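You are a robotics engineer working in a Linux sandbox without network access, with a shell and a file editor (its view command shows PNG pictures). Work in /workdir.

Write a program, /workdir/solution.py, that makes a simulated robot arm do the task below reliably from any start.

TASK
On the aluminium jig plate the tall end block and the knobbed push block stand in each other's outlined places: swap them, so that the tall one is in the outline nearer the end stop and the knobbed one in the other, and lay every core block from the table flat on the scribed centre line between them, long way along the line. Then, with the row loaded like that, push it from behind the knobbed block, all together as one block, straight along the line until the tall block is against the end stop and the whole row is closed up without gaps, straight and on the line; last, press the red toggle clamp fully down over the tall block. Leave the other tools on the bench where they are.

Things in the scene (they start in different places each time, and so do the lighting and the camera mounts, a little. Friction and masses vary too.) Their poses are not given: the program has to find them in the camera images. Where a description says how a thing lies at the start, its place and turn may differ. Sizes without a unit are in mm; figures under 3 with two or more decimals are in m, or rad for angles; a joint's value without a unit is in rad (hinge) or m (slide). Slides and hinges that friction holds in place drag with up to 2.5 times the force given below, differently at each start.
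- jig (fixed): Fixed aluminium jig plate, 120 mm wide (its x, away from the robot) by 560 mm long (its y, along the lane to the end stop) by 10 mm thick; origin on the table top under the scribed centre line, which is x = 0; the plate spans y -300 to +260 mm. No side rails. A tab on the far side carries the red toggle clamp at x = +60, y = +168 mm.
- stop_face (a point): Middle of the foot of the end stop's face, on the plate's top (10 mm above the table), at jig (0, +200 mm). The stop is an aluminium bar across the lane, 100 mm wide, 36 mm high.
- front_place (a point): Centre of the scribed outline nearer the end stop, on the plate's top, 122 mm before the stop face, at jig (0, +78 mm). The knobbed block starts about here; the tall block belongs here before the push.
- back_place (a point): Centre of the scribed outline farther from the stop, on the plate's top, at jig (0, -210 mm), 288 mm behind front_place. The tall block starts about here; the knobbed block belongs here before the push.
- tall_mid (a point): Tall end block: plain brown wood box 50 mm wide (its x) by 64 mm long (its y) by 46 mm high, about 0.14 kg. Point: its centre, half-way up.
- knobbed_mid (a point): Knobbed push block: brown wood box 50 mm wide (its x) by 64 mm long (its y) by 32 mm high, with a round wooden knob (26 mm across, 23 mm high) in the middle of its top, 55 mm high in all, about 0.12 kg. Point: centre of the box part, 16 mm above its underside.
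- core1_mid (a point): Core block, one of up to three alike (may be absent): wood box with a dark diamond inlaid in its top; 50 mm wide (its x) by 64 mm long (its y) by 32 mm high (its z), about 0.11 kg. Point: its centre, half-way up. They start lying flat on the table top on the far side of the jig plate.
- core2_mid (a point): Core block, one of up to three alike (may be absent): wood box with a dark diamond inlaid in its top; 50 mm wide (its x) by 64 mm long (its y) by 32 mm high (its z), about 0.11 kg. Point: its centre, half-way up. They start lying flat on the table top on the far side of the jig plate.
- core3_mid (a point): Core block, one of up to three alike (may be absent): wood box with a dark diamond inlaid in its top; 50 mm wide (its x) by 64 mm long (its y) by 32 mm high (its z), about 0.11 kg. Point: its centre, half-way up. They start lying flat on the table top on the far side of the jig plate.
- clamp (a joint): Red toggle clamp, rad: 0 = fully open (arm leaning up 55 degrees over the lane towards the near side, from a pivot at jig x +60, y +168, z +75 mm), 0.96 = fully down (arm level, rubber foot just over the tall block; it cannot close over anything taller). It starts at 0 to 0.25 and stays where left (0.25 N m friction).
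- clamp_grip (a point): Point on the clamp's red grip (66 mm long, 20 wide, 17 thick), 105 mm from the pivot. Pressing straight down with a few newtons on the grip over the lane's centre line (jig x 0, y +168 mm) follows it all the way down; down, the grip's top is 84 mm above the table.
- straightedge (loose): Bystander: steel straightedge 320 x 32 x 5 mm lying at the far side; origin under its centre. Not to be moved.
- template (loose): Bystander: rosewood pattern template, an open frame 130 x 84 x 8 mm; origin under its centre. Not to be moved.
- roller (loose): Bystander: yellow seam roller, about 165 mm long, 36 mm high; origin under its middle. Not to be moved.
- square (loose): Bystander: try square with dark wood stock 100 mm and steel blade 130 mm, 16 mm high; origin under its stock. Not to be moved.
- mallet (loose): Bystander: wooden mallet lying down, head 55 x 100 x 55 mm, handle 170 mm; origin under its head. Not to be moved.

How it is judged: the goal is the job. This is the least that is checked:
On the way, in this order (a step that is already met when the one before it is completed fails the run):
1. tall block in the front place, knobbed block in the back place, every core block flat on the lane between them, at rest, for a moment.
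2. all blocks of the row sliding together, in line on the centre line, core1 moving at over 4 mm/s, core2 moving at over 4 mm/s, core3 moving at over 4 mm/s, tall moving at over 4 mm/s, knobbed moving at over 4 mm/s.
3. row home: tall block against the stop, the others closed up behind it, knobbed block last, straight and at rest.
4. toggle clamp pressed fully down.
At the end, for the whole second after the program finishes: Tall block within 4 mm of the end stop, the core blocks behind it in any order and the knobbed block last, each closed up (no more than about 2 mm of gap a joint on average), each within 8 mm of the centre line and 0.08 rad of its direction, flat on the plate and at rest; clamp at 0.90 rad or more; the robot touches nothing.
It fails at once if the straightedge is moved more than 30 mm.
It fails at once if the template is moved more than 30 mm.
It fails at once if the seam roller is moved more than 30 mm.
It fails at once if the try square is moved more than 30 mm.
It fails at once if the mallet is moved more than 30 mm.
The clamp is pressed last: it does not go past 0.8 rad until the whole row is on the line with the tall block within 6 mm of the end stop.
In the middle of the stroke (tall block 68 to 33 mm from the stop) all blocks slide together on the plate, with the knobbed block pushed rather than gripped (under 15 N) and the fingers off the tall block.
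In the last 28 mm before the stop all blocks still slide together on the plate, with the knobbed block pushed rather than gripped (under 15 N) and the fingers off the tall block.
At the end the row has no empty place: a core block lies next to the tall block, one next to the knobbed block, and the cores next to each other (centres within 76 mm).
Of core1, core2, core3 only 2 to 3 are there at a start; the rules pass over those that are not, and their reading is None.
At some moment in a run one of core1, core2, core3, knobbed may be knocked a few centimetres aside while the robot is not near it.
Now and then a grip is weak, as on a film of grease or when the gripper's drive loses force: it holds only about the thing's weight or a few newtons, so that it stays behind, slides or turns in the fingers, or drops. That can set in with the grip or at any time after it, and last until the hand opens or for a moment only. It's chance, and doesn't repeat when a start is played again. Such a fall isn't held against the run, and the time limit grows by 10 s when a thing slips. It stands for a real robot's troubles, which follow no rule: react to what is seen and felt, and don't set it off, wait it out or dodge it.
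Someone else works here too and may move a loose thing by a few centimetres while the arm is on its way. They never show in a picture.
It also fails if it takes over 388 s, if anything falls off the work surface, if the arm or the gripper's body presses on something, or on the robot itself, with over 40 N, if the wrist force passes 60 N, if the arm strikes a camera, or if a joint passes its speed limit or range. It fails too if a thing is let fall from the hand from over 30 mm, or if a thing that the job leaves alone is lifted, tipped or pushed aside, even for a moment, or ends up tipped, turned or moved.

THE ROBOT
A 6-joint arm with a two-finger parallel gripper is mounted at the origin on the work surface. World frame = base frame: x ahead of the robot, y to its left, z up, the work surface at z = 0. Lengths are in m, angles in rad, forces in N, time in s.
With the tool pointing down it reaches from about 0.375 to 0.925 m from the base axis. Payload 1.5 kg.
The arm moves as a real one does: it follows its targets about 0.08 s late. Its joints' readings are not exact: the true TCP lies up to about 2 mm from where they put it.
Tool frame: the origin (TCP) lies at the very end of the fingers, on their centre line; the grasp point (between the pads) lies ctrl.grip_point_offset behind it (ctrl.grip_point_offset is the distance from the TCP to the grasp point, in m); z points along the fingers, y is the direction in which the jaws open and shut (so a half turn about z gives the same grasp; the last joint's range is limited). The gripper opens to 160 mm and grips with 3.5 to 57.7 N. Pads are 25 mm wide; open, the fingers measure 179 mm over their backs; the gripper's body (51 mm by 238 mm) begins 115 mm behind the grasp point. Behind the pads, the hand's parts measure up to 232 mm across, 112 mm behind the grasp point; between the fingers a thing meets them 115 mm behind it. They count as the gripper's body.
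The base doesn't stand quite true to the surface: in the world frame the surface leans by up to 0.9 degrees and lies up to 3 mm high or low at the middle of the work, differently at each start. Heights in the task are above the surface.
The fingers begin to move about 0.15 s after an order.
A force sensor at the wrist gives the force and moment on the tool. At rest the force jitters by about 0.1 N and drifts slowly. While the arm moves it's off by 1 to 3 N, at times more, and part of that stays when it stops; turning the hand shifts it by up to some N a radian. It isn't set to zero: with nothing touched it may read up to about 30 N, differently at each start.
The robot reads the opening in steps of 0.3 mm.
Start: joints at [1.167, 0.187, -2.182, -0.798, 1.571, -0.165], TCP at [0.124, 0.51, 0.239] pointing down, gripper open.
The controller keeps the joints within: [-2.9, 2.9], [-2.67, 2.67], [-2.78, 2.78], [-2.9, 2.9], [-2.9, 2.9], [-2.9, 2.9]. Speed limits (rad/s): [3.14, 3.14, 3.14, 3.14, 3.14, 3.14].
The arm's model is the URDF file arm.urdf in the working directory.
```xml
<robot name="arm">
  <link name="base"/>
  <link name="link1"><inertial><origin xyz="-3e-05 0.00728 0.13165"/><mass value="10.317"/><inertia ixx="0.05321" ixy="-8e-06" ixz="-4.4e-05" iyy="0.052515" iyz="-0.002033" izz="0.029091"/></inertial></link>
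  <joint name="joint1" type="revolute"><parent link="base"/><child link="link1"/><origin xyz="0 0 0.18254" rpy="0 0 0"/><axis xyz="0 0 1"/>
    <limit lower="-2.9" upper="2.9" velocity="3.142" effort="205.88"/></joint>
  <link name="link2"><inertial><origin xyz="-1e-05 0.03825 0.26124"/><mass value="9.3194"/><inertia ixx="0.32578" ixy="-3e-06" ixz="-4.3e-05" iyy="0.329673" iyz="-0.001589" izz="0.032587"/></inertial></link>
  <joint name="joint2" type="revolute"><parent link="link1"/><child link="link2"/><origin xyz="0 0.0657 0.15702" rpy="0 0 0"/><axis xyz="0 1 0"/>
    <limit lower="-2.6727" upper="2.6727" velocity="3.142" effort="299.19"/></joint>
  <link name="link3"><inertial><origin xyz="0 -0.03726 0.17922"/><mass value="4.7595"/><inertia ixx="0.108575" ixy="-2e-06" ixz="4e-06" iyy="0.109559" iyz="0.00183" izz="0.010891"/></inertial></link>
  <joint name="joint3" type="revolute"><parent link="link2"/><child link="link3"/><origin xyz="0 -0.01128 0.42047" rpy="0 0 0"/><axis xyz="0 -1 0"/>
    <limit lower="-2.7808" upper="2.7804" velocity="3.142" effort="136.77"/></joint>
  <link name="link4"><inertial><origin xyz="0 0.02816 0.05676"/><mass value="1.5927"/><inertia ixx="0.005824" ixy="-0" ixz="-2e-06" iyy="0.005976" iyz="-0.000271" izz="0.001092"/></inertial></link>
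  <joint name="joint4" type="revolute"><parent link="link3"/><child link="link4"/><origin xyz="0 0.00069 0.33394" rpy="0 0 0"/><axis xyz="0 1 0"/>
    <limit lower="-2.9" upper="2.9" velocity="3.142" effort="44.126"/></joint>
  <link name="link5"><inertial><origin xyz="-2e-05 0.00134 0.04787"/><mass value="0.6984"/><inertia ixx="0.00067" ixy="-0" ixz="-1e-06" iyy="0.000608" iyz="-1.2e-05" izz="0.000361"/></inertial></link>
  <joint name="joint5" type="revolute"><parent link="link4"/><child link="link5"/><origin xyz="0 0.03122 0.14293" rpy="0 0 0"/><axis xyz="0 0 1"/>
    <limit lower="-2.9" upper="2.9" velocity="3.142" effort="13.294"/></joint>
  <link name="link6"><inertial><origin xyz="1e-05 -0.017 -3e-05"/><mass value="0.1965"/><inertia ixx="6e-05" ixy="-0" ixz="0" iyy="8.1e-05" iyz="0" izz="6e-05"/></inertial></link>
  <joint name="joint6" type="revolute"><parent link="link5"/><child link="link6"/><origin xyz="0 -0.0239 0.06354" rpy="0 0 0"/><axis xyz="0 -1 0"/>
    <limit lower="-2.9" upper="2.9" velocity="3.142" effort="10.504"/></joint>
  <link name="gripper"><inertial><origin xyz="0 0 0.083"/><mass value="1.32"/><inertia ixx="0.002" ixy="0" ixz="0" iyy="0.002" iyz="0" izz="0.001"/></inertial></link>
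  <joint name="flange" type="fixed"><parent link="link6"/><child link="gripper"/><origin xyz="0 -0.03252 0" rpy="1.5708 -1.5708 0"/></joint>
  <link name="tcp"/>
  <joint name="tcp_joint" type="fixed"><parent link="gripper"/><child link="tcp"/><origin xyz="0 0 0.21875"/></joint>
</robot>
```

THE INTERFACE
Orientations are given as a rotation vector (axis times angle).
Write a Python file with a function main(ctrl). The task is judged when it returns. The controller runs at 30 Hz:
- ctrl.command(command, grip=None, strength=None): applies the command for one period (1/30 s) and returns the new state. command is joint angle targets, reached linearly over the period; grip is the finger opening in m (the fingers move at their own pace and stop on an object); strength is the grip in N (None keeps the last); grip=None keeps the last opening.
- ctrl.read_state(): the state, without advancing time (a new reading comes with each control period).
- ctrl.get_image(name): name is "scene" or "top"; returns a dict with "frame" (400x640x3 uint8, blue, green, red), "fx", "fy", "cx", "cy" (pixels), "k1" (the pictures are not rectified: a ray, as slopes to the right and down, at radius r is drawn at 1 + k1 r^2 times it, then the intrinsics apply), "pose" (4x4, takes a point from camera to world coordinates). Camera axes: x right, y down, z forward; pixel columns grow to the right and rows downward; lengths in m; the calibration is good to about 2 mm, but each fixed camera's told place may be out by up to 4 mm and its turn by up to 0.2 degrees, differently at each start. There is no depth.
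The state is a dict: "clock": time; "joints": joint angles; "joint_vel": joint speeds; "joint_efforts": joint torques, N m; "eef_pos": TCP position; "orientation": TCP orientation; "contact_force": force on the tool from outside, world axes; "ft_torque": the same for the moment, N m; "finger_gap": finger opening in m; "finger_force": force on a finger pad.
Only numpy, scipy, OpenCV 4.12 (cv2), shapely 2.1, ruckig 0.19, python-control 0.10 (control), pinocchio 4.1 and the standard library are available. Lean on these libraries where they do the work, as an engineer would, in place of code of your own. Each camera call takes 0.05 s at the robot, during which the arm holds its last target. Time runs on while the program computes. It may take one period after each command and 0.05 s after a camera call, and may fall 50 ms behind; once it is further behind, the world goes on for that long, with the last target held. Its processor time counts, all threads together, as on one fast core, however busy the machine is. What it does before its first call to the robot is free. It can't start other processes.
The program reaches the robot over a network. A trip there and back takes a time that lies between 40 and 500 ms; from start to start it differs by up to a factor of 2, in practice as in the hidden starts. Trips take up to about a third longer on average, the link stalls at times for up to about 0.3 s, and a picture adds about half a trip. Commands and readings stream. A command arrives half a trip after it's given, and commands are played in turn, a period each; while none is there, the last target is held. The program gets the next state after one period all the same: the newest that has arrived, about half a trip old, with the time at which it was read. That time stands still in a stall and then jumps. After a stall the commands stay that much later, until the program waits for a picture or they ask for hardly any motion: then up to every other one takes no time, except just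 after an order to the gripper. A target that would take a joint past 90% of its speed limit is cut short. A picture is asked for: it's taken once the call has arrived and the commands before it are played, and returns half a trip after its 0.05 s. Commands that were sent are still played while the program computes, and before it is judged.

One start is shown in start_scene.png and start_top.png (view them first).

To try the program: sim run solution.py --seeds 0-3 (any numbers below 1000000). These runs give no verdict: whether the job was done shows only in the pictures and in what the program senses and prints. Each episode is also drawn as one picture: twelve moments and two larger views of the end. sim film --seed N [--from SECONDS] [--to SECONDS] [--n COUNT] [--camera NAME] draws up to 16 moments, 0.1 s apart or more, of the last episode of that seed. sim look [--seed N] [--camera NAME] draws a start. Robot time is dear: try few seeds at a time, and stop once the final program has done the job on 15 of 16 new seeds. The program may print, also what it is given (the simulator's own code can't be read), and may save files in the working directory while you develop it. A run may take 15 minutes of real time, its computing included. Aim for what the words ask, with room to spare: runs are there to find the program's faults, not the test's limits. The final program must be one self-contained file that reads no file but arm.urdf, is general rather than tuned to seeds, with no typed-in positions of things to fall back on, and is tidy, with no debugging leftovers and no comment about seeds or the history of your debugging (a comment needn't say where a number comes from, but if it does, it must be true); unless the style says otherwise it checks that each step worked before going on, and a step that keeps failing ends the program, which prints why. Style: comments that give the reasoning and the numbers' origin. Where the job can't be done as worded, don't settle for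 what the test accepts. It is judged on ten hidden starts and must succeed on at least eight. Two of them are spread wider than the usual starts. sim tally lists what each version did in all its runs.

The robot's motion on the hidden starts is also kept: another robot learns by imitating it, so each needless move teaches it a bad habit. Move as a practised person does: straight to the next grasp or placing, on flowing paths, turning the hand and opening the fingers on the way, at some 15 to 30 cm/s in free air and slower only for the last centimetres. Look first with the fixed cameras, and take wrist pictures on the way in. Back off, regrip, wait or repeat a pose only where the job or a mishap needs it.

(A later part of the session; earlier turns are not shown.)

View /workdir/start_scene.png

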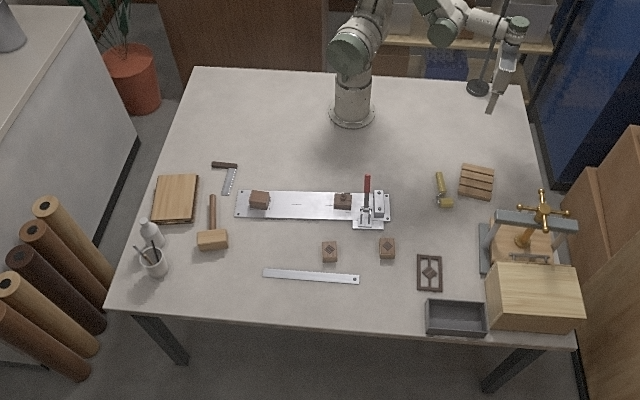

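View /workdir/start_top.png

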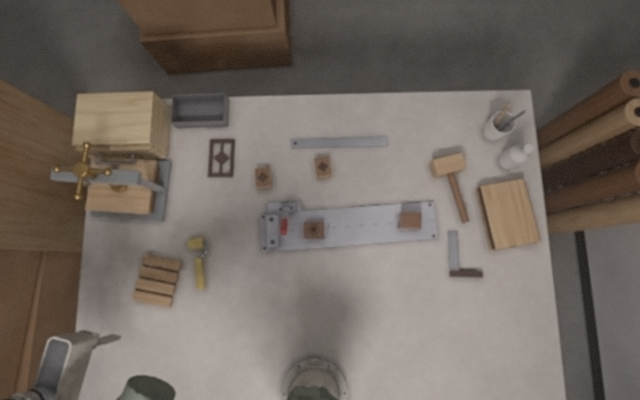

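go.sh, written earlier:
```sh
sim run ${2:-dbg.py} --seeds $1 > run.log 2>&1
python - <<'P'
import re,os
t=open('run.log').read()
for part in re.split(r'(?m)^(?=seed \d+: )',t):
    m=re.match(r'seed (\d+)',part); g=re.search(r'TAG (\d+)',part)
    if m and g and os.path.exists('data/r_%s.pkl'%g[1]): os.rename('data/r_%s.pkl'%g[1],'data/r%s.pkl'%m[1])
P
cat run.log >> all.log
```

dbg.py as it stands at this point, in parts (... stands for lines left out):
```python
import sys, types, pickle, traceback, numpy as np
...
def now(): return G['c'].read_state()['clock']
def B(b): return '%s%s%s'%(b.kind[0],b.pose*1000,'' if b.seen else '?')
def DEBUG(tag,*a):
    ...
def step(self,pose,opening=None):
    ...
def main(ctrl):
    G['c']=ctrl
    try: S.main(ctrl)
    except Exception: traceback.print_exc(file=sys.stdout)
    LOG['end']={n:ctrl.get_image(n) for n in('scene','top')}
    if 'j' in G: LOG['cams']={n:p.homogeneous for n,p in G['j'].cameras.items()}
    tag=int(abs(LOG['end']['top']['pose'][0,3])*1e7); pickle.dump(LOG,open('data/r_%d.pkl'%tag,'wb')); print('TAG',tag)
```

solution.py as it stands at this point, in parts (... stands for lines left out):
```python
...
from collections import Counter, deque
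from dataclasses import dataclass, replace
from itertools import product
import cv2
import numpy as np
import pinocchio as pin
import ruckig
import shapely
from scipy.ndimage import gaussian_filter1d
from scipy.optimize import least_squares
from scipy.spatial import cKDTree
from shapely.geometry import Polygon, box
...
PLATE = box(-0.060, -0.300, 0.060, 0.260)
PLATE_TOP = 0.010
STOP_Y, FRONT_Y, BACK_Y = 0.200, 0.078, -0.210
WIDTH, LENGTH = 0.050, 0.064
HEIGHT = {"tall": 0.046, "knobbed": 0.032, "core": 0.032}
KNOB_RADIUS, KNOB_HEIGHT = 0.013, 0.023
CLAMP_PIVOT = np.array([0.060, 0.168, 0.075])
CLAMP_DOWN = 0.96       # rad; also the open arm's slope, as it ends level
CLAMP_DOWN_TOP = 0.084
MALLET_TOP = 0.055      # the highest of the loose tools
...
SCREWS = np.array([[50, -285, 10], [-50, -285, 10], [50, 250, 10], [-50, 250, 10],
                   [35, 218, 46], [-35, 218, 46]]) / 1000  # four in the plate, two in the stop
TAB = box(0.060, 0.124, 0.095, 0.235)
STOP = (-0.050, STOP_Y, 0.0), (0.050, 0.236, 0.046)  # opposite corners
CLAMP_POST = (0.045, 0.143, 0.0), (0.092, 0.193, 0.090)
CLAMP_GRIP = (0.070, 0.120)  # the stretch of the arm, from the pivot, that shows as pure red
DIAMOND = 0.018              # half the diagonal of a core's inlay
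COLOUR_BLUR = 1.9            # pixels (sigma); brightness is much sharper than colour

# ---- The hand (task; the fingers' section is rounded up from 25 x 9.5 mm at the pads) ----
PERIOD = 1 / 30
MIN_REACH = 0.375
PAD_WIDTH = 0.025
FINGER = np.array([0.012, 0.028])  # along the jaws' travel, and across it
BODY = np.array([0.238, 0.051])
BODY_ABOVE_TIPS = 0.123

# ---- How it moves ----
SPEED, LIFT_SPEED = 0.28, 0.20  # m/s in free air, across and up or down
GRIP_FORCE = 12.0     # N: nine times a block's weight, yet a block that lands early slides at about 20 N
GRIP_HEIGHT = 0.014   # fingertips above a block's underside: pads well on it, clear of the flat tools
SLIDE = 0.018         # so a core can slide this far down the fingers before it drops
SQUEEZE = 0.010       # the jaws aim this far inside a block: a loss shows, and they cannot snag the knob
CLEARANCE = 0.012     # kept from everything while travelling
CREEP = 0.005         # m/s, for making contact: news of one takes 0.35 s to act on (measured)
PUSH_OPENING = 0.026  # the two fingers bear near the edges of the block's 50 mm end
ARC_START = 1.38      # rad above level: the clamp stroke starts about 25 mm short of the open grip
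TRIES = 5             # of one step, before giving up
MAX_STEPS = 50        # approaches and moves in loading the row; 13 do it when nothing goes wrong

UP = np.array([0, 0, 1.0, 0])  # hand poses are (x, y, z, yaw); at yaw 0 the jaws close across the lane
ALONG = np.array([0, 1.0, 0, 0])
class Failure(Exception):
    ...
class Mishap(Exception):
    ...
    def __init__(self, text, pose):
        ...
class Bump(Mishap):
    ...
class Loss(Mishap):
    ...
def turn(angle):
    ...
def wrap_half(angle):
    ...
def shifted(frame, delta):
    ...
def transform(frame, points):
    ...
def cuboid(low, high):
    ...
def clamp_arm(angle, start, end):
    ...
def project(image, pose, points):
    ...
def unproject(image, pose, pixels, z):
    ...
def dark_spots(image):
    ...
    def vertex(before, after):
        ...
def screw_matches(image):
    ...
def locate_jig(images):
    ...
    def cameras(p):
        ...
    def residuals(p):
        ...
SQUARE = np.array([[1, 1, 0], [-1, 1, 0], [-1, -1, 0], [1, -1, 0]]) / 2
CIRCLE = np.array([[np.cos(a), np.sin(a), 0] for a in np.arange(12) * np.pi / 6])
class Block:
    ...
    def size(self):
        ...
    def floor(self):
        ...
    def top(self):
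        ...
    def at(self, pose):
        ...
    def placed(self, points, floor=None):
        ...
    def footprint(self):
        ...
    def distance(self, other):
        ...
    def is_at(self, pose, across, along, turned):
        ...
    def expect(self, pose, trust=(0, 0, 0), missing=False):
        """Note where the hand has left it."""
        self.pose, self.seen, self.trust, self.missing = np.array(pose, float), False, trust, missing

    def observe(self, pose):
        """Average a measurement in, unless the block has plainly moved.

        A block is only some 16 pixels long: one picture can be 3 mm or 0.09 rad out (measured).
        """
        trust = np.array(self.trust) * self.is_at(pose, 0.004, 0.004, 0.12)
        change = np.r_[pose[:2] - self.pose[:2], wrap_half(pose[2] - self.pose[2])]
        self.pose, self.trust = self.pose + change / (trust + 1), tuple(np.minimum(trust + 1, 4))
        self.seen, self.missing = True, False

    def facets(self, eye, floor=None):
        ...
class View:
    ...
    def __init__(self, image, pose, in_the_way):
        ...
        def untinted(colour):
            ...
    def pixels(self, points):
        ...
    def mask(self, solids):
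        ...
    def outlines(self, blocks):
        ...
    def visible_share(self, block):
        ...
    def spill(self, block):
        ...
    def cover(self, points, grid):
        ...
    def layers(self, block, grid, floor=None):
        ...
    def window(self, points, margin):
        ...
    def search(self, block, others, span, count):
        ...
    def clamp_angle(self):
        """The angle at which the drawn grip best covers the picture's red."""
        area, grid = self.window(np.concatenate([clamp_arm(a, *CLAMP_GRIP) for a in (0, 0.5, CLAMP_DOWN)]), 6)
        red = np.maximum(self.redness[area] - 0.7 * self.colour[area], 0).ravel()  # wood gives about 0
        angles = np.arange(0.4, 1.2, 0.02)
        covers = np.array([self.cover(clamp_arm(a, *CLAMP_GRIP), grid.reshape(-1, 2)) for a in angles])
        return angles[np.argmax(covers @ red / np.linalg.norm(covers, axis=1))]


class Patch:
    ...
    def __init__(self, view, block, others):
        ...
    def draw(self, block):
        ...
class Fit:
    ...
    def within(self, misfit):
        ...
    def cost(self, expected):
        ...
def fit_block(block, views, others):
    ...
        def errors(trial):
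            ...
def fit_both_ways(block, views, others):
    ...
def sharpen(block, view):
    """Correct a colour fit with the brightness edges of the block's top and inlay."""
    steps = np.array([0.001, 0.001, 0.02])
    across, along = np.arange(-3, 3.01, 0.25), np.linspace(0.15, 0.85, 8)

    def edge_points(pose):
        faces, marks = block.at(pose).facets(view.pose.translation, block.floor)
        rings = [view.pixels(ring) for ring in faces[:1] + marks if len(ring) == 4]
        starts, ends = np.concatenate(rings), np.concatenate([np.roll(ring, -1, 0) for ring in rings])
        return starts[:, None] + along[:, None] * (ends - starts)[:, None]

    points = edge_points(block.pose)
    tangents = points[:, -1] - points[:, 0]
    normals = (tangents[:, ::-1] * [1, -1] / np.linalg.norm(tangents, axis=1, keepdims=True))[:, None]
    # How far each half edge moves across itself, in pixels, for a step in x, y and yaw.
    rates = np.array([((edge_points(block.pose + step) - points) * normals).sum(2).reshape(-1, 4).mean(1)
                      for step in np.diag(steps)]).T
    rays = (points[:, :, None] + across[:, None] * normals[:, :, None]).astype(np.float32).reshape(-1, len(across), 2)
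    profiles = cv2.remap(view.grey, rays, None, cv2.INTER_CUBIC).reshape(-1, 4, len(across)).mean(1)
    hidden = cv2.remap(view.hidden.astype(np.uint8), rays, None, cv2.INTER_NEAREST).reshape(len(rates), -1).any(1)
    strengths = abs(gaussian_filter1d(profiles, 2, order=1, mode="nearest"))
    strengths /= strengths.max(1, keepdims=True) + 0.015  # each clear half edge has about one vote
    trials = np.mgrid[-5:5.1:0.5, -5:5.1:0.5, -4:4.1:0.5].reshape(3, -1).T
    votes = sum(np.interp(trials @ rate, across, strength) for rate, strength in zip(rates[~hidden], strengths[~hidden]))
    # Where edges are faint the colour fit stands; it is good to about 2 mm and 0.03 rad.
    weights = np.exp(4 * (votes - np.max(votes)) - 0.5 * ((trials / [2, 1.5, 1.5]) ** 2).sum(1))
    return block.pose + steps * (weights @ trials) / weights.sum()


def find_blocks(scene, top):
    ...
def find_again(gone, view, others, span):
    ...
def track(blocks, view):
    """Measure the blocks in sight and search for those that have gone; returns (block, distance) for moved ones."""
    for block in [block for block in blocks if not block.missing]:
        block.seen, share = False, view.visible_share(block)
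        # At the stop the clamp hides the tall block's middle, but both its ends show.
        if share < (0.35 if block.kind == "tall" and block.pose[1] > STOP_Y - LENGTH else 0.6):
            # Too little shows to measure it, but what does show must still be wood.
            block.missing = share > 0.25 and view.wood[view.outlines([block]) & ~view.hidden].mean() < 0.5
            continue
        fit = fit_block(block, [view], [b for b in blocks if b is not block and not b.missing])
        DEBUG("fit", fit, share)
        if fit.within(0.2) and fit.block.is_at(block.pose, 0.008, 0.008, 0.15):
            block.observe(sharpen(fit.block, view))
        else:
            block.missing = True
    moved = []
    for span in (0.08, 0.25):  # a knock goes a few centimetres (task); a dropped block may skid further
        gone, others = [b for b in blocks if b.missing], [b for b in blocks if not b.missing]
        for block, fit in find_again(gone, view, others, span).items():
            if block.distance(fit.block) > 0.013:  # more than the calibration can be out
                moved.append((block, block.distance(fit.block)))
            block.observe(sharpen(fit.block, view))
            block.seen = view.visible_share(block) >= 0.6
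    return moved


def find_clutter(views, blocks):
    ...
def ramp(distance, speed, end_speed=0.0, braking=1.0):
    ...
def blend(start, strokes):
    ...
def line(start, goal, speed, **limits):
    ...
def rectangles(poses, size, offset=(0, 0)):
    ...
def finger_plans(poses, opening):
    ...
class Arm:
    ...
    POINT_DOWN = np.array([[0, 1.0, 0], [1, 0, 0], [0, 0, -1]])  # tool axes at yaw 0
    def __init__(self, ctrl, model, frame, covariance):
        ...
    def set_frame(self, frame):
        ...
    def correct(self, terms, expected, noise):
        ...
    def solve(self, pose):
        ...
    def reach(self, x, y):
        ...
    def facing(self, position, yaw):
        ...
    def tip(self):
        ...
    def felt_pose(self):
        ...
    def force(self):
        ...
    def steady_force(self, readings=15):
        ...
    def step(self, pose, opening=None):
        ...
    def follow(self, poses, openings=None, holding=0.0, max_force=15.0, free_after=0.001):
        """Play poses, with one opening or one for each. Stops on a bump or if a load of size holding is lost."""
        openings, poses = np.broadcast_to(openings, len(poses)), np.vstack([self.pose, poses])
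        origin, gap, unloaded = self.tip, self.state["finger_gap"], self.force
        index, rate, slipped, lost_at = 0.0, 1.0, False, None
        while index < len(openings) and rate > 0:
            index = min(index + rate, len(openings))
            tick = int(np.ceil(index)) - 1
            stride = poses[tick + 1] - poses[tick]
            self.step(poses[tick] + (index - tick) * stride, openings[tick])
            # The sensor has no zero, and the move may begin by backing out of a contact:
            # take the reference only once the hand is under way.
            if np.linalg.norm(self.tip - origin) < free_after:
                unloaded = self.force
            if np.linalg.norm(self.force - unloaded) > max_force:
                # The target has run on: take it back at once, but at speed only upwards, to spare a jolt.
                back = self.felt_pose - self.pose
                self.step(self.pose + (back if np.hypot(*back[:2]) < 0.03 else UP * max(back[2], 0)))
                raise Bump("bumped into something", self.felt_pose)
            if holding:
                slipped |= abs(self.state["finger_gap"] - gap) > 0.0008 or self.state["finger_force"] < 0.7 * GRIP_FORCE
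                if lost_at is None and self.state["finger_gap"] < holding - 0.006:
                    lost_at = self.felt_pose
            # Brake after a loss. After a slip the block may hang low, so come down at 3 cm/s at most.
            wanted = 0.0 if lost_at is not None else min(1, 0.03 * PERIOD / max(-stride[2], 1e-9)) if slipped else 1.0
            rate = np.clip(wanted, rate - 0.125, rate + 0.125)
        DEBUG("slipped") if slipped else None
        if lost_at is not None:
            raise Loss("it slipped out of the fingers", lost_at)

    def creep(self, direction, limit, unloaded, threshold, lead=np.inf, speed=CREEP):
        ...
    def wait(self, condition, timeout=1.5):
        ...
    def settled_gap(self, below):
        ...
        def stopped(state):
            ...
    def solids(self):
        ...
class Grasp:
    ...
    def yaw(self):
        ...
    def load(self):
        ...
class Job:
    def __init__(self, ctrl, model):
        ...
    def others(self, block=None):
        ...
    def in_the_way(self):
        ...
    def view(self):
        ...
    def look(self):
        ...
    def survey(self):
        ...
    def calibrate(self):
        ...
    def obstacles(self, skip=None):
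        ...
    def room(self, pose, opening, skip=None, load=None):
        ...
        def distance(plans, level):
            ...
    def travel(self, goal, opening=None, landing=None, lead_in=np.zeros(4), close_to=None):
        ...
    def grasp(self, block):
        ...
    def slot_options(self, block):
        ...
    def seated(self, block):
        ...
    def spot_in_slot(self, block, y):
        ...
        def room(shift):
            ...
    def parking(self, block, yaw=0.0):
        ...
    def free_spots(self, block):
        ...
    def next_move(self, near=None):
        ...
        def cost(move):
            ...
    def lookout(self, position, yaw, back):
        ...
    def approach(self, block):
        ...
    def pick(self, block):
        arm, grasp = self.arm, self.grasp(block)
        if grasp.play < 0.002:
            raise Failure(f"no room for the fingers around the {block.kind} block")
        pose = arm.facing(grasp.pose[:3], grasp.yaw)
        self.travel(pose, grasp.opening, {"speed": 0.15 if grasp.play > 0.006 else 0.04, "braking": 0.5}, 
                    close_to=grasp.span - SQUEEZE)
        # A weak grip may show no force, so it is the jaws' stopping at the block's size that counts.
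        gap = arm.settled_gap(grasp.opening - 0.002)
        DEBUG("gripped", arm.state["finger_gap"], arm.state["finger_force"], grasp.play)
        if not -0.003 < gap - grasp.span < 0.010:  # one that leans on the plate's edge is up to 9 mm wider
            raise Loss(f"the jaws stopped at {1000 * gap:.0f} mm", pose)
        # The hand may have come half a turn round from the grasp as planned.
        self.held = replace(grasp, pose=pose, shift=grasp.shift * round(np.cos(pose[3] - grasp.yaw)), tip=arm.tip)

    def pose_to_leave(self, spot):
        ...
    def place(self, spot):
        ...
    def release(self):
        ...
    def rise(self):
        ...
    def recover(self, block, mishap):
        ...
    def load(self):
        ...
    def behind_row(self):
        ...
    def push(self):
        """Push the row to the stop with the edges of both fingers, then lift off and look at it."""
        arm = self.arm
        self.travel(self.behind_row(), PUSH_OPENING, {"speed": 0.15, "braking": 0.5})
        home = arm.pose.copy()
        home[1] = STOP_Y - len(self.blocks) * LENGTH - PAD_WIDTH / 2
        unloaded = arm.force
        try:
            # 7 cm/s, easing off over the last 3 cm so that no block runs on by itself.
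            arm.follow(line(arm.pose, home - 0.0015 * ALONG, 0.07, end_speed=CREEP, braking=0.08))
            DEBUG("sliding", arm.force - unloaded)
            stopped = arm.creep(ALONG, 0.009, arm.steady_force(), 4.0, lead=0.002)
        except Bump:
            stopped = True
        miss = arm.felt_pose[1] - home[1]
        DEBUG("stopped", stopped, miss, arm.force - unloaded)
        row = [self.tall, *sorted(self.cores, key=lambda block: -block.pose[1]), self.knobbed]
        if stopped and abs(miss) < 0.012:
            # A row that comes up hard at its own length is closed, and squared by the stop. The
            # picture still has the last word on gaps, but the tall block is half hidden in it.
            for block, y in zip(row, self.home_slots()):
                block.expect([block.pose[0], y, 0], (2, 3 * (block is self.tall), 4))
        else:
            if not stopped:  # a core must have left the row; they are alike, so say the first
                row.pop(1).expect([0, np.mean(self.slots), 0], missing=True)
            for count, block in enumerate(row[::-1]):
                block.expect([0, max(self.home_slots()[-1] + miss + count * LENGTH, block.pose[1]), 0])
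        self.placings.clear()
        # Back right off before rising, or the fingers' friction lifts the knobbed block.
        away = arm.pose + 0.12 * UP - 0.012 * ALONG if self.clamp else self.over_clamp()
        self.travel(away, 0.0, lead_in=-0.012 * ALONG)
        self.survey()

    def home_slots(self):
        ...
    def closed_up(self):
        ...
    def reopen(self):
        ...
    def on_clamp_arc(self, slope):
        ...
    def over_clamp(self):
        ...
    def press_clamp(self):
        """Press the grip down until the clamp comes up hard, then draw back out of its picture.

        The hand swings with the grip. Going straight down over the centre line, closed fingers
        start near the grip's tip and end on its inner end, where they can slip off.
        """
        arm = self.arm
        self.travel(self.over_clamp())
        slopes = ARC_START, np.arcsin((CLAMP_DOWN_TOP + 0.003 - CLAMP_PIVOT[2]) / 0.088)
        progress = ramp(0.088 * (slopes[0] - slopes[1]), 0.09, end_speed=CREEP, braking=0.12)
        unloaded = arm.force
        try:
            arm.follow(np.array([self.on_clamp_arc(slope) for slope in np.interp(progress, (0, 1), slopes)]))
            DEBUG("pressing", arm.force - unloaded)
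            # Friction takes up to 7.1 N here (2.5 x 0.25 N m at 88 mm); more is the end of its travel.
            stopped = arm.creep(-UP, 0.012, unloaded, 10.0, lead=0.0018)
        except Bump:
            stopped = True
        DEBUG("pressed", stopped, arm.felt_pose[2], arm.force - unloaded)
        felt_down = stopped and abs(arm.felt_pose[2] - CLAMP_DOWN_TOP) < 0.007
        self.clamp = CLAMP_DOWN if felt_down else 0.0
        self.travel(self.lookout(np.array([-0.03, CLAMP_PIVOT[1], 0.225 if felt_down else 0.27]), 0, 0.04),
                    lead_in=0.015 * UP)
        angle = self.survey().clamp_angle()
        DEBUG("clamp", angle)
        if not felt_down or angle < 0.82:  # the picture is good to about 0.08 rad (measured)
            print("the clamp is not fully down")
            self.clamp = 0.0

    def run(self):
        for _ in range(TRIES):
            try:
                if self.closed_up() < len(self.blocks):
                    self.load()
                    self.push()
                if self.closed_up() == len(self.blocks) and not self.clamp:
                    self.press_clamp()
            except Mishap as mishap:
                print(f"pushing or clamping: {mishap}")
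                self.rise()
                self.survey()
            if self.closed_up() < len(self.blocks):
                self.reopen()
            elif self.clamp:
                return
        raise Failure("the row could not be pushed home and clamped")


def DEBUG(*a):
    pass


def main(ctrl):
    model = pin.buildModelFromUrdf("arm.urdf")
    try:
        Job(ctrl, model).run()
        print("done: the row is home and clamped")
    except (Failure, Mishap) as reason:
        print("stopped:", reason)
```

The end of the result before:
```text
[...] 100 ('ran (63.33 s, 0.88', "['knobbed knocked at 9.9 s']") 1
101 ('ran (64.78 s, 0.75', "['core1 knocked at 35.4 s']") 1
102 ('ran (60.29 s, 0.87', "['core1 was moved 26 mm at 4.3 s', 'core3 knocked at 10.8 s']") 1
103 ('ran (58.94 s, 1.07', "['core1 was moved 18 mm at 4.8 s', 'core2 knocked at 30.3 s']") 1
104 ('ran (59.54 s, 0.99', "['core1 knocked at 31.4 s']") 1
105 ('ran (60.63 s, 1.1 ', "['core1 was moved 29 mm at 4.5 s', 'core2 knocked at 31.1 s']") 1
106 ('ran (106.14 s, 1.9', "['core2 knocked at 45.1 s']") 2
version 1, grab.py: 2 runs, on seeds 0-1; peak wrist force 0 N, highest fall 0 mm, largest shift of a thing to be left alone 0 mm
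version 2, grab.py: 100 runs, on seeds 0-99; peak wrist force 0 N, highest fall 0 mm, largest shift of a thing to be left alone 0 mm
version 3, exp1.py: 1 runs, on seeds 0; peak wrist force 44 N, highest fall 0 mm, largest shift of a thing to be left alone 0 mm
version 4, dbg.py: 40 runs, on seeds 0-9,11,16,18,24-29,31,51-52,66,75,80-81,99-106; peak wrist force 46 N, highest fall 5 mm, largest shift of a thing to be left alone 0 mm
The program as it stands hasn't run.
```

```bash
cd /workdir && python - <<'P'
import re
t=open('all.log').read()
for part in re.split(r'(?m)^(?=seed \d+: )',t):
    m=re.match(r'seed (\d+): (.*)',part)
    if not m: continue
    L=re.findall(r'look \d+ (.*)',part)
    c=re.findall(r'clamp ([\d.]+)',part); p=re.findall(r'pressed (.*)',part)
    if L: print(m[1],re.sub(r' +',' ',L[-1])[:170],c,p[-1:] , 'DONE' if 'done:' in part else '')
P
```

```text
3 t[ 0. 168. 0.]? k[ 1.2 -88.6 30.9] c[ 0.8 101.6 -3.4] c[ -0.5 -25.1 5.9] c[ 0.1 38.8 18.6] 0.07/1.0 0.05/1.0 0.04/1.0 0.05/1.0 [] ['True 0.0804 [-10.1  -1.5  14.6]'] 
0 t[ 1.2 167.6 -9. ] k[-77.5 36.8 -41.2] c[ 0.6 27.1 9.6] c[ 0.5 101.5 -87.5] Kz -0.0 +- 0.8 0.07/0.4 0.07/1.0 0.07/1.0 0.05/1.0 Kx 0.1 +- 1.1 Ky -1.8 +- 1.2 [] [] 
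1 t[ -0.8 165. 33.6] k[ -0.6 -28.2 11.5] c[ -0.9 103.3 30.8] c[ 0.8 37.1 1.7] 0.14/0.4 0.08/1.0 0.06/1.0 0.09/1.0 ['1.02'] ['True 0.0843 [-4.9 -3.5 11.3]'] DONE
2 t[ -2.6 168.6 -46.6] k[ -1.6 -25.9 -16.5] c[ 0.8 101.6 -38.8] c[-1.1 36.8 23.2] 0.15/0.4 0.08/1.0 0.07/1.0 0.06/1.0 ['0.98'] ['True 0.0828 [-5.9 -1.5 12.7]'] DONE
0 t[ 0.3 168.5 -0.5] k[ 0.3 -23.7 3. ] c[ 1.7 40.1 3. ] c[ 2.2 104. -2.7] 0.07/0.4 0.07/1.0 0.04/1.0 0.06/1.0 [] ['True 0.1758 [-25.6  -3.3  43.8]'] 
4 t[ 9.2 -207.1 13.8] k[ 2.2 -213.2 19.2]? c[ 190.1 79.6 -1429.2] c[ 210. 185.8 -1058.5] c[ 264.1 -43.7 1400.5] 0.15/1.0 inf/1.0 0.05/1.0 0.07/1.0 0.09/1.0 [] [] 
5 t[ -0.5 168.9 12.2] k[ -0.3 -24. 6.7] c[ 2.5 104.4 -3.6] c[ 1. 40.1 11. ] 0.14/0.4 0.07/1.0 0.05/1.0 0.05/1.0 ['1.0'] ['True 0.082 [-4.2 -2.1 12. ]'] DONE
6 t[ 0.8 76.6 5.5] k[ 3. -210.4 5.3] c[ 163. -29.7 1488.8]? c[ 191.8 -119.8 -981.8]? 0.08/1.0 0.07/1.0 0.36/1.0 1.28/1.0 [] [] 
7 t[ -1.7 168.2 0.4] k[ -0.7 -24.4 3.5] c[ 1.1 104.1 -5.3] c[ 1.1 39.8 -0.4] 0.10/0.4 0.05/1.0 0.05/1.0 0.05/1.0 ['0.98'] ['True 0.0831 [-4.2 -1.6 10.9]'] DONE
8 t[ -0.5 167.3 21.5] k[ -1.4 -24.1 15.7] c[ 0.7 103.9 7.8] c[ 3.1 39.6 13. ] 0.11/0.4 0.10/1.0 0.04/1.0 0.05/1.0 ['1.0'] ['True 0.0827 [-6.5 -3.3 12.5]'] DONE
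4 t[ -2.8 168.4 -24.3] k[ -1.7 -86.9 16.8] c[ 3.5 40.2 2.4] c[ 1.8 -23.6 8.5] c[ 2.7 104.2 -6.1] 0.11/0.4 0.19/1.0 0.09/1.0 0.17/1.0 0.08/1.0 ['0.96'] ['True 0.0852 [-1.7 -0.7 10.6]'] DONE
6 t[ 1.1 76.7 3.7]? k[ -0.3 -209.9 1. ] c[ 162.7 -28.8 1506.1] c[ 204.1 -72.9 -1017.7] 0.12/0.8 0.33/1.0 inf/1.0 Kx 0.4 +- 1.3 Ky -0.1 +- 1.2 [] [] 
9 t[ -1.8 168.2 14.1] k[ 1.7 -87.5 -2. ] c[ 0.9 104. 6. ] c[ 0.8 39.8 4.3] c[ -2.8 -24. 1.3] 0.14/0.4 0.05/1.0 0.06/1.0 0.06/1.0 0.07/1.0 ['0.94'] ['True 0.083 [-0.  -0.9 10.2]'] DONE
11 t[ 1.8 168.3 -0.3] k[ 0.1 -23.6 10. ] c[ 2.4 39.7 -0. ] c[ 2.8 103.8 11.4] 0.13/0.4 0.09/1.0 0.06/1.0 0.07/1.0 ['0.96'] ['True 0.0803 [-2.  -2.2 10.4]'] DONE
16 t[ -2.2 168.2 -6.9] k[ -1.6 -23.9 -2.3] c[-0.1 39.8 -0.4] c[ -0.1 103.9 -3.4] 0.14/0.5 0.06/1.0 0.04/1.0 0.03/1.0 ['0.94'] ['True 0.0858 [-4.3  0.1 10.7]'] DONE
18 t[ -3.5 168.4 57.4] k[ -0.9 -24.5 6.2] c[-1.6 39.2 7. ] c[ -0.5 103.7 1.5] 0.15/0.4 0.15/1.0 0.09/1.0 0.10/1.0 ['0.88'] ['True 0.0841 [-3.8 -1.8 10.7]'] DONE
6 t[ 1. 168.1 11.7] k[ 2.7 -23.9 4.1] c[ -0.1 104.6 8.8] c[ 3.7 39.9 2.3] 0.10/0.4 0.10/1.0 0.08/1.0 0.09/1.0 ['0.94'] ['True 0.0842 [-5.7 -1.8 12.9]'] DONE
24 t[ -0.9 168.3 -0.8] k[ -1.7 -23.9 12.9] c[ 0.1 40. 4. ] c[ 0.8 104.1 -20.2] 0.09/0.4 0.07/1.0 0.05/1.0 0.05/1.0 ['0.94'] ['True 0.0836 [-0.3 -0.6 11.9]'] DONE
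25 t[ -1.3 168.1 -12.6] k[ -1. -88.4 1.4] c[ 1. 40.4 5.2] c[ 2. 104.1 -0.3] c[ 0.8 -24.4 2.4] 0.12/0.4 0.05/1.0 0.04/1.0 0.04/1.0 0.05/1.0 ['0.98'] ['True 0.0857 [-5.8 -1.4 12.6]'] DONE
26 t[ -1.7 168.8 33.1] k[ 0.5 -24. 4.3] c[ 1.2 104.4 7.6] c[ 1. 39.1 -3.6] 0.19/0.4 0.13/1.0 0.13/1.0 0.14/1.0 ['0.94'] ['True 0.082 [-3.2 -2.8 14.2]'] DONE
27 t[ 1. 167.6 -4.7] k[ 2.4 -87.7 2. ] c[ 2.9 103.9 -1.5] c[ 1. -24.1 2.2] c[ 2.7 39.5 8.1] 0.08/0.4 0.04/1.0 0.04/1.0 0.04/1.0 0.04/1.0 ['0.96'] ['True 0.083 [-3.6  1.  13.1]'] DONE
28 t[ -2.6 167.8 -5.3] k[ 0. -24.1 -5.7] c[ 0. 103.6 1.6] c[-0.5 39.7 -4.8] 0.10/0.4 0.06/1.0 0.04/1.0 0.05/1.0 ['0.96'] ['True 0.0838 [-1.8 -0.6 13.1]'] DONE
29 t[ -0.3 168.5 8.8] k[ -0.2 -88. 1.7] c[ -1.3 103.8 -15. ] c[ 2.6 -24.3 -3.7] c[-0.7 39.8 1.6] 0.12/0.4 0.06/1.0 0.06/1.0 0.05/1.0 0.04/1.0 ['0.96'] ['True 0.0841 [-6.3 -0.8 13.6]'] DONE
66 t[ 0.5 76.2 -4.6] k[ -9. -218.7 231.8] c[ 0.2 -25.7 50.7] c[ 199.1 263.3 -1371.7] 0.13/1.0 0.11/1.0 0.10/1.0 0.05/1.0 [] [] 
51 t[ 2.9 168.1 6.7] k[ -0.2 -23.5 2.2] c[ 0.7 40.6 6.4] c[ 1.6 104.5 -1. ] 0.15/0.4 0.06/1.0 0.08/1.0 0.07/1.0 [] ['True 0.0806 [-9.1 -5.2 14.7]'] DONE
75 t[ -1.7 168.1 -7.3] k[ -0.2 -25.1 1.9] c[ -0.9 103. -4.3] c[-0.7 38.6 -1. ] 0.08/0.4 0.04/1.0 0.04/1.0 0.05/1.0 ['0.94'] ['True 0.0818 [-4.1  0.3 13.6]'] DONE
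31 t[ -0.6 167.4 1.6] k[ 1.7 -23. -1.1] c[ 2.7 103.7 -2.8] c[ 1.8 39.3 5.4] 0.13/0.4 0.12/1.0 0.04/1.0 0.06/1.0 ['0.92'] ['True 0.0819 [-7.3 -1.4 13.7]'] DONE
80 t[ -0.1 166.6 -6.1] k[ 0.8 -88.9 -3.9] c[ 0.6 38.9 2.5] c[ 0.3 -24.9 0.8] c[ 0.5 103.3 1.7] 0.07/0.4 0.05/1.0 0.05/1.0 0.05/1.0 0.05/1.0 ['1.0'] ['True 0.0824 [-1.8 -1.7 14.3]'] DONE
99 t[ 0.8 168. 16.5] k[ -1.3 -88.4 -2.3] c[-0.5 39.5 30.5] c[ 0.5 103.7 -1.8] c[ -2.5 -24.2 4.4] 0.10/0.4 0.05/1.0 0.07/1.0 0.04/1.0 0.06/1.0 ['0.94'] ['True 0.0806 [-8.1 -0.4 14. ]'] DONE
52 t[ -2.6 167.4 -62.4] k[ -1. -89.2 1. ] c[ -0.2 103.4 1.2] c[ -0.7 -24.8 3.7] c[ 0.2 38.9 3.6] 0.17/0.4 0.06/1.0 0.06/1.0 0.04/1.0 0.04/1.0 ['0.96'] ['True 0.0838 [-2.3 -0.1 13. ]'] DONE
81 t[ 3.7 167.3 -1.6] k[ -1.2 -23.7 10.4] c[ 0.5 39.3 1.7] c[ 1.8 103.1 -0.5] 0.07/0.4 0.11/1.0 0.06/1.0 0.04/1.0 ['0.94'] ['True 0.0827 [ 0.8 -1.3 12.9]'] DONE
66 t[ 0.1 168.2 -9.5] k[ -0. -22.2 7.4] c[ 0.5 103.4 -10.7] c[-0. 39.7 2.9] 0.14/0.4 0.11/1.0 0.17/1.0 0.10/1.0 ['0.98'] ['True 0.0813 [-4.8 -0.8 11.8]'] DONE
100 t[ -4. 169. 13.7] k[ -2.4 -87.8 7. ] c[ 0.9 40.9 0.2] c[ 0.6 103.4 5.7] c[ 0.4 -22.9 8.5] 0.15/0.4 0.06/1.0 0.07/1.0 0.09/1.0 0.06/1.0 ['0.92'] ['True 0.0821 [-7.4 -1.4 13.6]'] DONE
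101 t[ 0.4 167.9 3.6] k[ -0.1 -24.9 0.2] c[ 1.1 103.3 1.7] c[ 0.4 38.8 2.8] 0.08/0.4 0.05/1.0 0.04/1.0 0.04/1.0 ['0.94'] ['True 0.0809 [-7.9 -1.6 13.1]'] DONE
102 t[ -0. 167.9 -11.2] k[ 1.2 -88.6 1.6] c[-1.8 39. 3.1] c[ 0.2 -24.5 -4.9] c[ 0.9 103.1 1.9] 0.12/0.4 0.05/1.0 0.05/1.0 0.05/1.0 0.04/1.0 ['0.96'] ['True 0.0814 [-1.6 -1.4 13.6]'] DONE
103 t[ 1.6 167.7 6.3] k[ -0.4 -22.8 9.4] c[ 0.6 39.4 9.6] c[ 1.6 103.1 0.9] 0.16/0.4 0.07/1.0 0.05/1.0 0.05/1.0 ['0.92'] ['True 0.0818 [-5.6 -0.4 13.9]'] DONE
104 t[ -5.7 168.5 -3.1] k[ -1.3 -24.1 -0.3] c[ 0.4 39.1 7.2] c[ 0.6 103.9 0.6] 0.12/0.4 0.05/1.0 0.03/1.0 0.04/1.0 ['0.94'] ['True 0.0836 [-3.8 -1.2 13.3]'] DONE
105 t[ 1.6 168.1 5. ] k[ 2.9 -86.5 3.1] c[ 1. 104.7 -2.1] c[ 0.3 -24.1 -4.8] c[ 0.2 40.9 -12.2] 0.08/0.4 0.05/1.0 0.05/1.0 0.05/1.0 0.05/1.0 ['0.96'] ['True 0.0831 [-7.5 -2.6 12.2]'] DONE
106 t[ 7.9 6.2 -249. ] k[ -0.4 -74.5 -107.6] c[ 54.6 21.5 105.6] c[ 4.3 91.8 43.7] c[ -2.5 3.5 -316.7]? 1.20/0.4 0.11/1.0 0.14/1.0 0.19/1.0 0.19/1.0 [] [] 
106 t[ -3.1 169.5 31.4] k[ 0.8 -88.2 6.2] c[ 1.5 40.1 11.1] c[ -0.6 104.7 -4.1] c[ 0.5 -24.5 9.4] 0.12/0.4 0.05/1.0 0.05/1.0 0.05/1.0 0.05/1.0 ['0.94'] ['True 0.0817 [-7.7 -2.1 14.2]'] DONE
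```

```bash
cd /workdir && cat dev/rl.py dev/ed.py; ls data/r*.pkl | tr '\n' ' '
```

```text
# replay all logged looks: misfit statistics of seen blocks
import sys,pickle,numpy as np,glob; sys.path.insert(0,'.')
import solution as S, pinocchio as pin
np.set_printoptions(precision=1,suppress=True,linewidth=200)
def V(l):
    v=S.View(l['image'],pin.SE3(l['pose']),[]); v.hidden=np.unpackbits(l['hidden']).reshape(400,640)>0
    return v,[S.Block(*b[:3]) for b in l['blocks']]
if __name__=='__main__':
  for f in sorted(glob.glob('data/r[0-9]*.pkl')):
    out=[]
    for k,l in enumerate(pickle.load(open(f,'rb'))['looks']):
        v,B=V(l)
        for b in B:
            if b.seen or f=='data/r4.pkl' and v.visible_share(b)>.6:
                fit=S.fit_block(b,[v],[x for x in B if x is not b]); out.append((round(float(fit.misfit),2),k,b.kind[0],round(float(fit.hue),2),round(float(fit.mark),2)))
    print(f,np.median([o[0] for o in out]),sorted(out)[-3:],'hue',min(o[3] for o in out),'mark',min(o[4] for o in out if o[2]=='c'))
  for r,k,idx in((6,-2,[2,3]),(4,1,[1])):
    v,B=V(pickle.load(open('data/r%d.pkl'%r,'rb'))['looks'][k]); g=[B[i] for i in idx]
    for b,f in S.find_again(g,v,[b for b in B if b not in g],.08).items(): print(b.pose*1000,f.block.pose*1000,f.misfit)
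s=open('solution.py').read()
def between(a,b,new):
    global s
    i=s.index(a); j=s.index(b,i); s=s[:i]+new+s[j:]
def rep(a,b):
    global s
    assert s.count(a)==1,(a,s.count(a)); s=s.replace(a,b)
def save(): open('solution.py','w').write(s)
data/r0.pkl data/r1.pkl data/r100.pkl data/r101.pkl data/r102.pkl data/r103.pkl data/r104.pkl data/r105.pkl data/r106.pkl data/r11.pkl data/r16.pkl data/r18.pkl data/r2.pkl data/r24.pkl data/r25.pkl data/r26.pkl data/r27.pkl data/r28.pkl data/r29.pkl data/r3.pkl data/r31.pkl data/r4.pkl data/r5.pkl data/r51.pkl data/r52.pkl data/r6.pkl data/r66.pkl data/r7.pkl data/r75.pkl data/r8.pkl data/r80.pkl data/r81.pkl data/r9.pkl data/r99.pkl
```

```bash
cd /workdir && cat > dev/tl.py <<'P'
exec(open('dev/rl.py').read().split("if __name__")[0])
for f in sorted(glob.glob('data/r[0-9]*.pkl')):
    out=[]
    for k,l in enumerate(pickle.load(open(f,'rb'))['looks']):
        v,B=V(l)
        for b in B:
            s=v.visible_share(b)
            if 0.2<s<0.6:
                out.append('%s%d %.2f/%.2f'%(b.kind[0],k,s,v.wood[v.outlines([b])&~v.hidden].mean()))
    print(f,out)
P
OMP_NUM_THREADS=1 python dev/tl.py
```

```text
data/r0.pkl ['k4 0.20/0.77', 't7 0.43/0.81']
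data/r1.pkl ['k6 0.40/0.77', 't9 0.44/0.85', 't10 0.43/0.77']
data/r100.pkl ['t11 0.24/0.75', 't12 0.43/0.69']
data/r101.pkl ['c6 0.38/0.91', 't11 0.28/0.95', 't12 0.40/0.87']
data/r102.pkl ['c7 0.44/0.90', 't11 0.43/0.84']
data/r103.pkl ['k6 0.34/0.71', 't12 0.42/0.75']
data/r104.pkl ['t11 0.48/0.75']
data/r105.pkl ['k8 0.24/0.92', 't11 0.32/0.92', 't12 0.41/0.90']
data/r106.pkl ['c7 0.56/0.86', 'c12 0.57/1.00', 't22 0.45/0.79']
data/r11.pkl ['t9 0.24/0.74', 't10 0.41/0.75']
data/r16.pkl ['t9 0.46/0.85']
data/r18.pkl ['t9 0.21/0.78', 't10 0.45/0.76']
data/r2.pkl ['c6 0.56/0.91', 't9 0.40/0.87', 't10 0.41/0.79']
data/r24.pkl ['t4 0.38/0.70', 'k4 0.58/0.86', 't11 0.38/0.92', 't12 0.41/0.88']
data/r25.pkl ['c5 0.43/0.82', 't7 0.34/0.90', 't10 0.42/0.83', 't12 0.43/0.81']
data/r26.pkl ['t4 0.22/0.46', 'k4 0.60/0.80', 't9 0.21/0.75', 't10 0.45/0.68']
data/r27.pkl ['t9 0.25/0.90', 't10 0.40/0.87', 't11 0.26/0.90', 't12 0.40/0.92']
data/r28.pkl ['t11 0.24/0.88', 't12 0.46/0.85']
data/r29.pkl ['t5 0.38/0.82', 'k5 0.31/0.83', 't13 0.43/0.87']
data/r3.pkl ['c7 0.53/0.77', 'c9 0.51/0.85', 't11 0.42/0.86']
data/r31.pkl ['t9 0.35/0.91', 't10 0.44/0.84', 't11 0.44/0.85', 't12 0.35/0.91', 't13 0.43/0.84']
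data/r4.pkl ['t12 0.27/0.80', 't13 0.43/0.76']
data/r5.pkl ['t9 0.42/0.82', 't10 0.44/0.79']
data/r51.pkl ['t9 0.34/0.92', 't10 0.38/0.86']
data/r52.pkl ['t10 0.25/0.85', 't11 0.43/0.78']
data/r6.pkl ['t10 0.37/0.81', 't11 0.41/0.76']
data/r66.pkl ['t5 0.39/0.65', 't9 0.27/0.68', 't10 0.39/0.72']
data/r7.pkl ['t12 0.42/0.85', 't13 0.43/0.84']
data/r75.pkl ['t4 0.22/0.78', 't9 0.44/0.90']
data/r8.pkl ['k5 0.59/0.81', 'c7 0.32/0.88', 't10 0.39/0.88', 't11 0.39/0.87', 't12 0.39/0.88']
data/r80.pkl ['t12 0.40/0.94', 't13 0.44/0.92']
data/r81.pkl ['t9 0.32/0.94', 't10 0.39/0.85']
data/r9.pkl ['t3 0.47/0.86', 't4 0.46/0.76', 'k4 0.33/0.79', 'k10 0.29/0.91', 't15 0.39/0.97', 't16 0.41/0.85']
data/r99.pkl ['k4 0.52/0.88', 'k6 0.50/0.84', 'c7 0.27/0.71', 't12 0.37/0.87', 't13 0.40/0.85']
```

```bash
cd /workdir && cp solution.py dev/solution_debug.py && python - <<'P'
exec(open('dev/ed.py').read())
import re
rep('''def DEBUG(*a):
    pass


''','')
s=''.join(l for l in s.splitlines(True) if not l.strip().startswith('DEBUG('))
rep('''        # At the stop the clamp hides the tall block's middle, but both its ends show.
        if share < (0.35 if block.kind == "tall" and block.pose[1] > STOP_Y - LENGTH else 0.6):
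''','''        if share < MEASURABLE:
''')
rep("block.seen = view.visible_share(block) >= 0.6","block.seen = view.visible_share(block) >= MEASURABLE")
rep('''COLOUR_BLUR = 1.9            # pixels (sigma); brightness is much sharper than colour
''','''COLOUR_BLUR = 1.9            # pixels (sigma); brightness is much sharper than colour
MEASURABLE = 0.6             # share of a block that must show; with 0.4 its fit is up to 6 mm out
''')
rep('''        unloaded = arm.force
        try:
            # 7 cm/s''','''        try:
            # 7 cm/s''')
rep('''            stopped = arm.creep(ALONG, 0.009''','''            # The row slides under about 2 N (measured), so 4 N on top of that is the stop.
            stopped = arm.creep(ALONG, 0.009''')
rep('''            # A row that comes up hard at its own length is closed, and squared by the stop. The
            # picture still has the last word on gaps, but the tall block is half hidden in it.
            for block, y in zip(row, self.home_slots()):
                block.expect([block.pose[0], y, 0], (2, 3 * (block is self.tall), 4))
''','''            # A row that comes up hard at its own length is closed, and squared by the stop. That has
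            # to do for the tall block, which the clamp half hides; the picture checks the others.
            for block, y in zip(row, self.home_slots()):
                block.expect([block.pose[0], y, 0], (2, 0, 4))
''')
rep('''        self.travel(pose, grasp.opening, {"speed": 0.15 if grasp.play > 0.006 else 0.04, "braking": 0.5}, 
                    close_to=grasp.span - SQUEEZE)
''','''        landing = {"speed": 0.15 if grasp.play > 0.006 else 0.04, "braking": 0.5}  # slowly into a tight spot
        self.travel(pose, grasp.opening, landing, close_to=grasp.span - SQUEEZE)
''')
rep('''        """The angle at which the drawn grip best covers the picture's red."""''',
'''        """The angle at which the drawn grip best covers the picture's red.

        Below 0.4 rad the grip moves along the line of sight, so such angles all read as about 0.4.
        """''')
rep('''        """Note where the hand has left it."""''','''        """Note where it should now be, going by what the hand did."""''')
rep('''    votes = sum(np.interp(trials @ rate, across, strength) for rate, strength in zip(rates[~hidden], strengths[~hidden]))
''','''    votes = sum(np.interp(trials @ rate, across, strength)
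                for rate, strength in zip(rates[~hidden], strengths[~hidden]))
''')
rep('''                slipped |= abs(self.state["finger_gap"] - gap) > 0.0008 or self.state["finger_force"] < 0.7 * GRIP_FORCE
''','''                slipped |= abs(self.state["finger_gap"] - gap) > 0.0008  # over two steps of the reading (task)
                slipped |= self.state["finger_force"] < 0.7 * GRIP_FORCE
''')
save()
P
awk 'length>120{print FILENAME": "FNR": "length}' solution.py; grep -n " $" solution.py; grep -n "DEBUG\|seed" solution.py; python -m pyflakes solution.py 2>&1 | head; grep -h sliding all.log | awk '{print $4,$5}' | tr '\n' ';'
```

```text
1.8 -2.1;0.5 -1.1;-1.6 2.4];0.5 -1.1;-0.8 1.9];0.2 -1.2;-0.9 1.7];-2.3 1.3];-1.8 1.1];0.1 -1.1;0.9 -1.;0.3 -1.1;-0.8 2.2];0.4 -1.5;1. -0.6;-1.2 1.6];0.7 -0.3;-1.4 1.2];-1.1 -0.3];0.3 -0.2;0.4 -1.7;-2. 1.8];-1. 0.8];-1.8 2.2];0.3 -0.9;0.7 -0.7;0. -1.;0.9 -1.1;0.2 -1.2;0.2 -1.8;0. -1.;0.4 -2.;0.7 -1.7;0.5 -1.9;-1.5 -0.4];-0.6 0.6];-2.3 2.7];0.6 -1.;0.1 -1.2;0.4 -2.5;
```

```bash
cd /workdir && python - <<'P'
exec(open('dev/ed.py').read())
rep('''        Below 0.4 rad the grip moves along the line of sight, so such angles all read as about 0.4.
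''','''        Near 0.4 rad the grip moves along the scene camera's line of sight, so angles on either
        side of that look alike. Only those above are tried: an open clamp reads as up to 0.8 rad.
''')
rep("# N: nine times a block's weight, yet a block that lands early slides at about 20 N",
    "# N: nine times the tall block's weight, yet a block that lands early can slide")
rep("must show; with 0.4 its fit is up to 6 mm out","must show; at 0.4, fits scatter by some 5 mm")
rep("A block is only some 16 pixels long","A block is under 20 pixels long")
rep("news of one takes 0.35 s to act on","news of one takes some 0.35 s to act on")
rep('''        if not felt_down or angle < 0.82:  # the picture is good to about 0.08 rad (measured)
            print("the clamp is not fully down")
            self.clamp = 0.0
''','''        if not felt_down or angle < 0.82:  # the picture is good to about 0.08 rad (measured)
            self.clamp = 0.0
        print(f"clamp: {'down' if self.clamp else 'not fully down'}, seen at {angle:.2f} rad")
''')
rep('''            elif self.clamp:
                return
        raise Failure("the row could not be pushed home and clamped")
''','''            elif self.clamp:
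                return
        raise Failure("the row could not be pushed home and clamped")

    def summary(self):
        poses = np.array(sorted((block.pose for block in self.blocks), key=lambda pose: -pose[1]))
        across, along = 1000 * abs(poses[:, 0]).max(), 1000 * abs(poses[:, 1] - self.home_slots()).max()
        return (f"{len(poses)} blocks home, out by at most {across:.1f} mm across the line, "
                f"{along:.1f} mm along it and {abs(wrap_half(poses[:, 2])).max():.3f} rad")
''')
rep('''        Job(ctrl, model).run()
        print("done: the row is home and clamped")
''','''        job = Job(ctrl, model)
        job.run()
        print("done:", job.summary())
''')
save()
P
cat > dbg.py <<'P'
import sys, types, pickle, traceback, numpy as np
S=types.ModuleType('sol'); sys.modules['sol']=S
exec(compile(open('solution.py').read(),'solution.py','exec'),S.__dict__)
np.set_printoptions(precision=1,suppress=True,linewidth=200)
LOG={'steps':[],'looks':[],'ev':[]}; G={}
def now(): return G['c'].read_state()['clock']
def B(b): return '%s%s%s'%(b.kind[0],b.pose*1000,'' if b.seen else '?')
_look=S.Job.look
def look(j):
    v=_look(j); G['j']=j
    LOG['looks'].append(dict(t=now(),image=v.image,pose=v.pose.homogeneous,hidden=np.packbits(v.hidden),blocks=[(b.kind,b.pose.copy(),b.seen,getattr(b,'size',None)) for b in j.others()],hand=j.arm.pose.copy(),frame=j.arm.frame.homogeneous))
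    print('%.1f'%now(),'look',len(LOG['looks'])-1,*[B(b) for b in j.others()]); return v
S.Job.look=look
_step=S.Arm.step
def step(self,pose,opening=None):
    _step(self,pose,opening); LOG['steps'].append((self.pose.copy(),self.felt_pose,self.force,self.state['finger_gap'],self.state['finger_force'],self.state['clock'],self.opening,self.joints.copy()))
S.Arm.step=step
#PROVOKE
def main(ctrl):
    G['c']=ctrl
    try: S.main(ctrl)
    except Exception: traceback.print_exc(file=sys.stdout)
    LOG['end']={n:ctrl.get_image(n) for n in('scene','top')}
    if 'j' in G: LOG['cams']={n:p.homogeneous for n,p in G['j'].cameras.items()}
    tag=int(abs(LOG['end']['top']['pose'][0,3])*1e7); pickle.dump(LOG,open('data/r_%d.pkl'%tag,'wb')); print('TAG',tag)
P
python - <<'P'
t=open('/workdir/dbg.py').read()
open('/workdir/provoke.py','w').write(t.replace('#PROVOKE','''
# After clamping, put a core 50 mm aside with the arm itself and forget that: a late knock.
_press=S.Job.press_clamp
def press(j):
    _press(j)
    if G.get('done'): return
    G['done']=1
    b=min(j.cores,key=lambda b:abs(b.pose[1]-40e-3)); old=b.pose.copy()
    j.approach(b); j.pick(b)
    spot=np.array([-0.052,old[1]+0.004,0.05])
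    j.travel(j.pose_to_leave(spot)+0.001*S.UP,landing={"speed":0.05}); j.release()
    b.expect(spot)
    j.travel(j.lookout(np.array([-0.03,S.CLAMP_PIVOT[1],0.225]),0,0.04))
    b.expect(old,(3,3,3)); print('provoked'); j.survey()
S.Job.press_clamp=press
'''))
P
bash go.sh 107 provoke.py; grep "look [0-9]" run.log | tail -12
```

```text
    40.1 look 7 t[ 2.7 75.6  5.3] k[   0.7 -210.5   -2.9] c[ 2.1  1.3 21.4] c[  1.8 -72.3  -9.1]
    43.8 look 8 t[ 2.6 75.6  8.8] k[   0.5 -210.5    1.2] c[ 2.1  1.3 28.4] c[  1.8 -72.3  -4.6] c[   2.8 -141.3   -9.3]
    50.5 look 9 t[  2.6 168.    0. ]? k[  0.5 -86.4   3. ] c[  2.  103.5   7.4] c[ 1.8 38.7  1.2] c[  2.6 -25.3   2.4]
    55.2 look 10 t[  2.6 168.    0. ]? k[  0.4 -86.5   7.9] c[  1.9 103.5  13.3] c[ 1.8 38.6 -0.3] c[  3.2 -25.5   6.4]
    62.2 look 11 t[  2.6 168.    0. ]? k[  0.4 -86.5  11.2] c[  1.9 103.4  18.2] c[-52.8  43.2  53.9] c[  3.5 -25.9  15.5]
    64.0 look 12 t[  2.6 168.    0. ]? k[ -0.2 -86.6  29.2] c[  1.7 103.3  13.5] c[-52.7  43.3  47. ] c[  4.  -25.6  19.8]
    69.1 look 13 t[  2.6 168.    0. ]? k[  -0.8 -115.1   -8.8] c[  1.7 103.3  11. ] c[-52.7  43.4  48.4] c[  4.5 -25.2  23. ]
    71.7 look 14 t[  2.6 168.    0. ]? k[  -0.7 -114.5  -16.6] c[  1.6 103.3  10.2] c[-52.7  43.3  47.2]
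    75.3 look 15 t[  2.6 168.    0. ]? k[  -0.7 -114.7  -22.3] c[  1.5 103.4   5.7] c[-53.   43.3  46. ] c[  3.  -39.8  -6.4]
    78.3 look 16 t[  2.6 168.    0. ]? k[  -0.7 -114.8  -27.4] c[  1.4 103.5   5.1] c[  3.1 -39.5 -12.3]
    82.1 look 17 t[  2.6 168.    0. ]? k[  -0.7 -115.1  -29. ] c[  1.3 103.5   2.9] c[ 1.5 31.5  3.1] c[  3.2 -39.5   0.4]
    86.4 look 18 t[  2.6 168.    0. ]? k[ -0.9 -86.6   9.6] c[  1.2 104.1  -0.2] c[ 1.6 38.8  0. ] c[  2.6 -25.    5.3]
```

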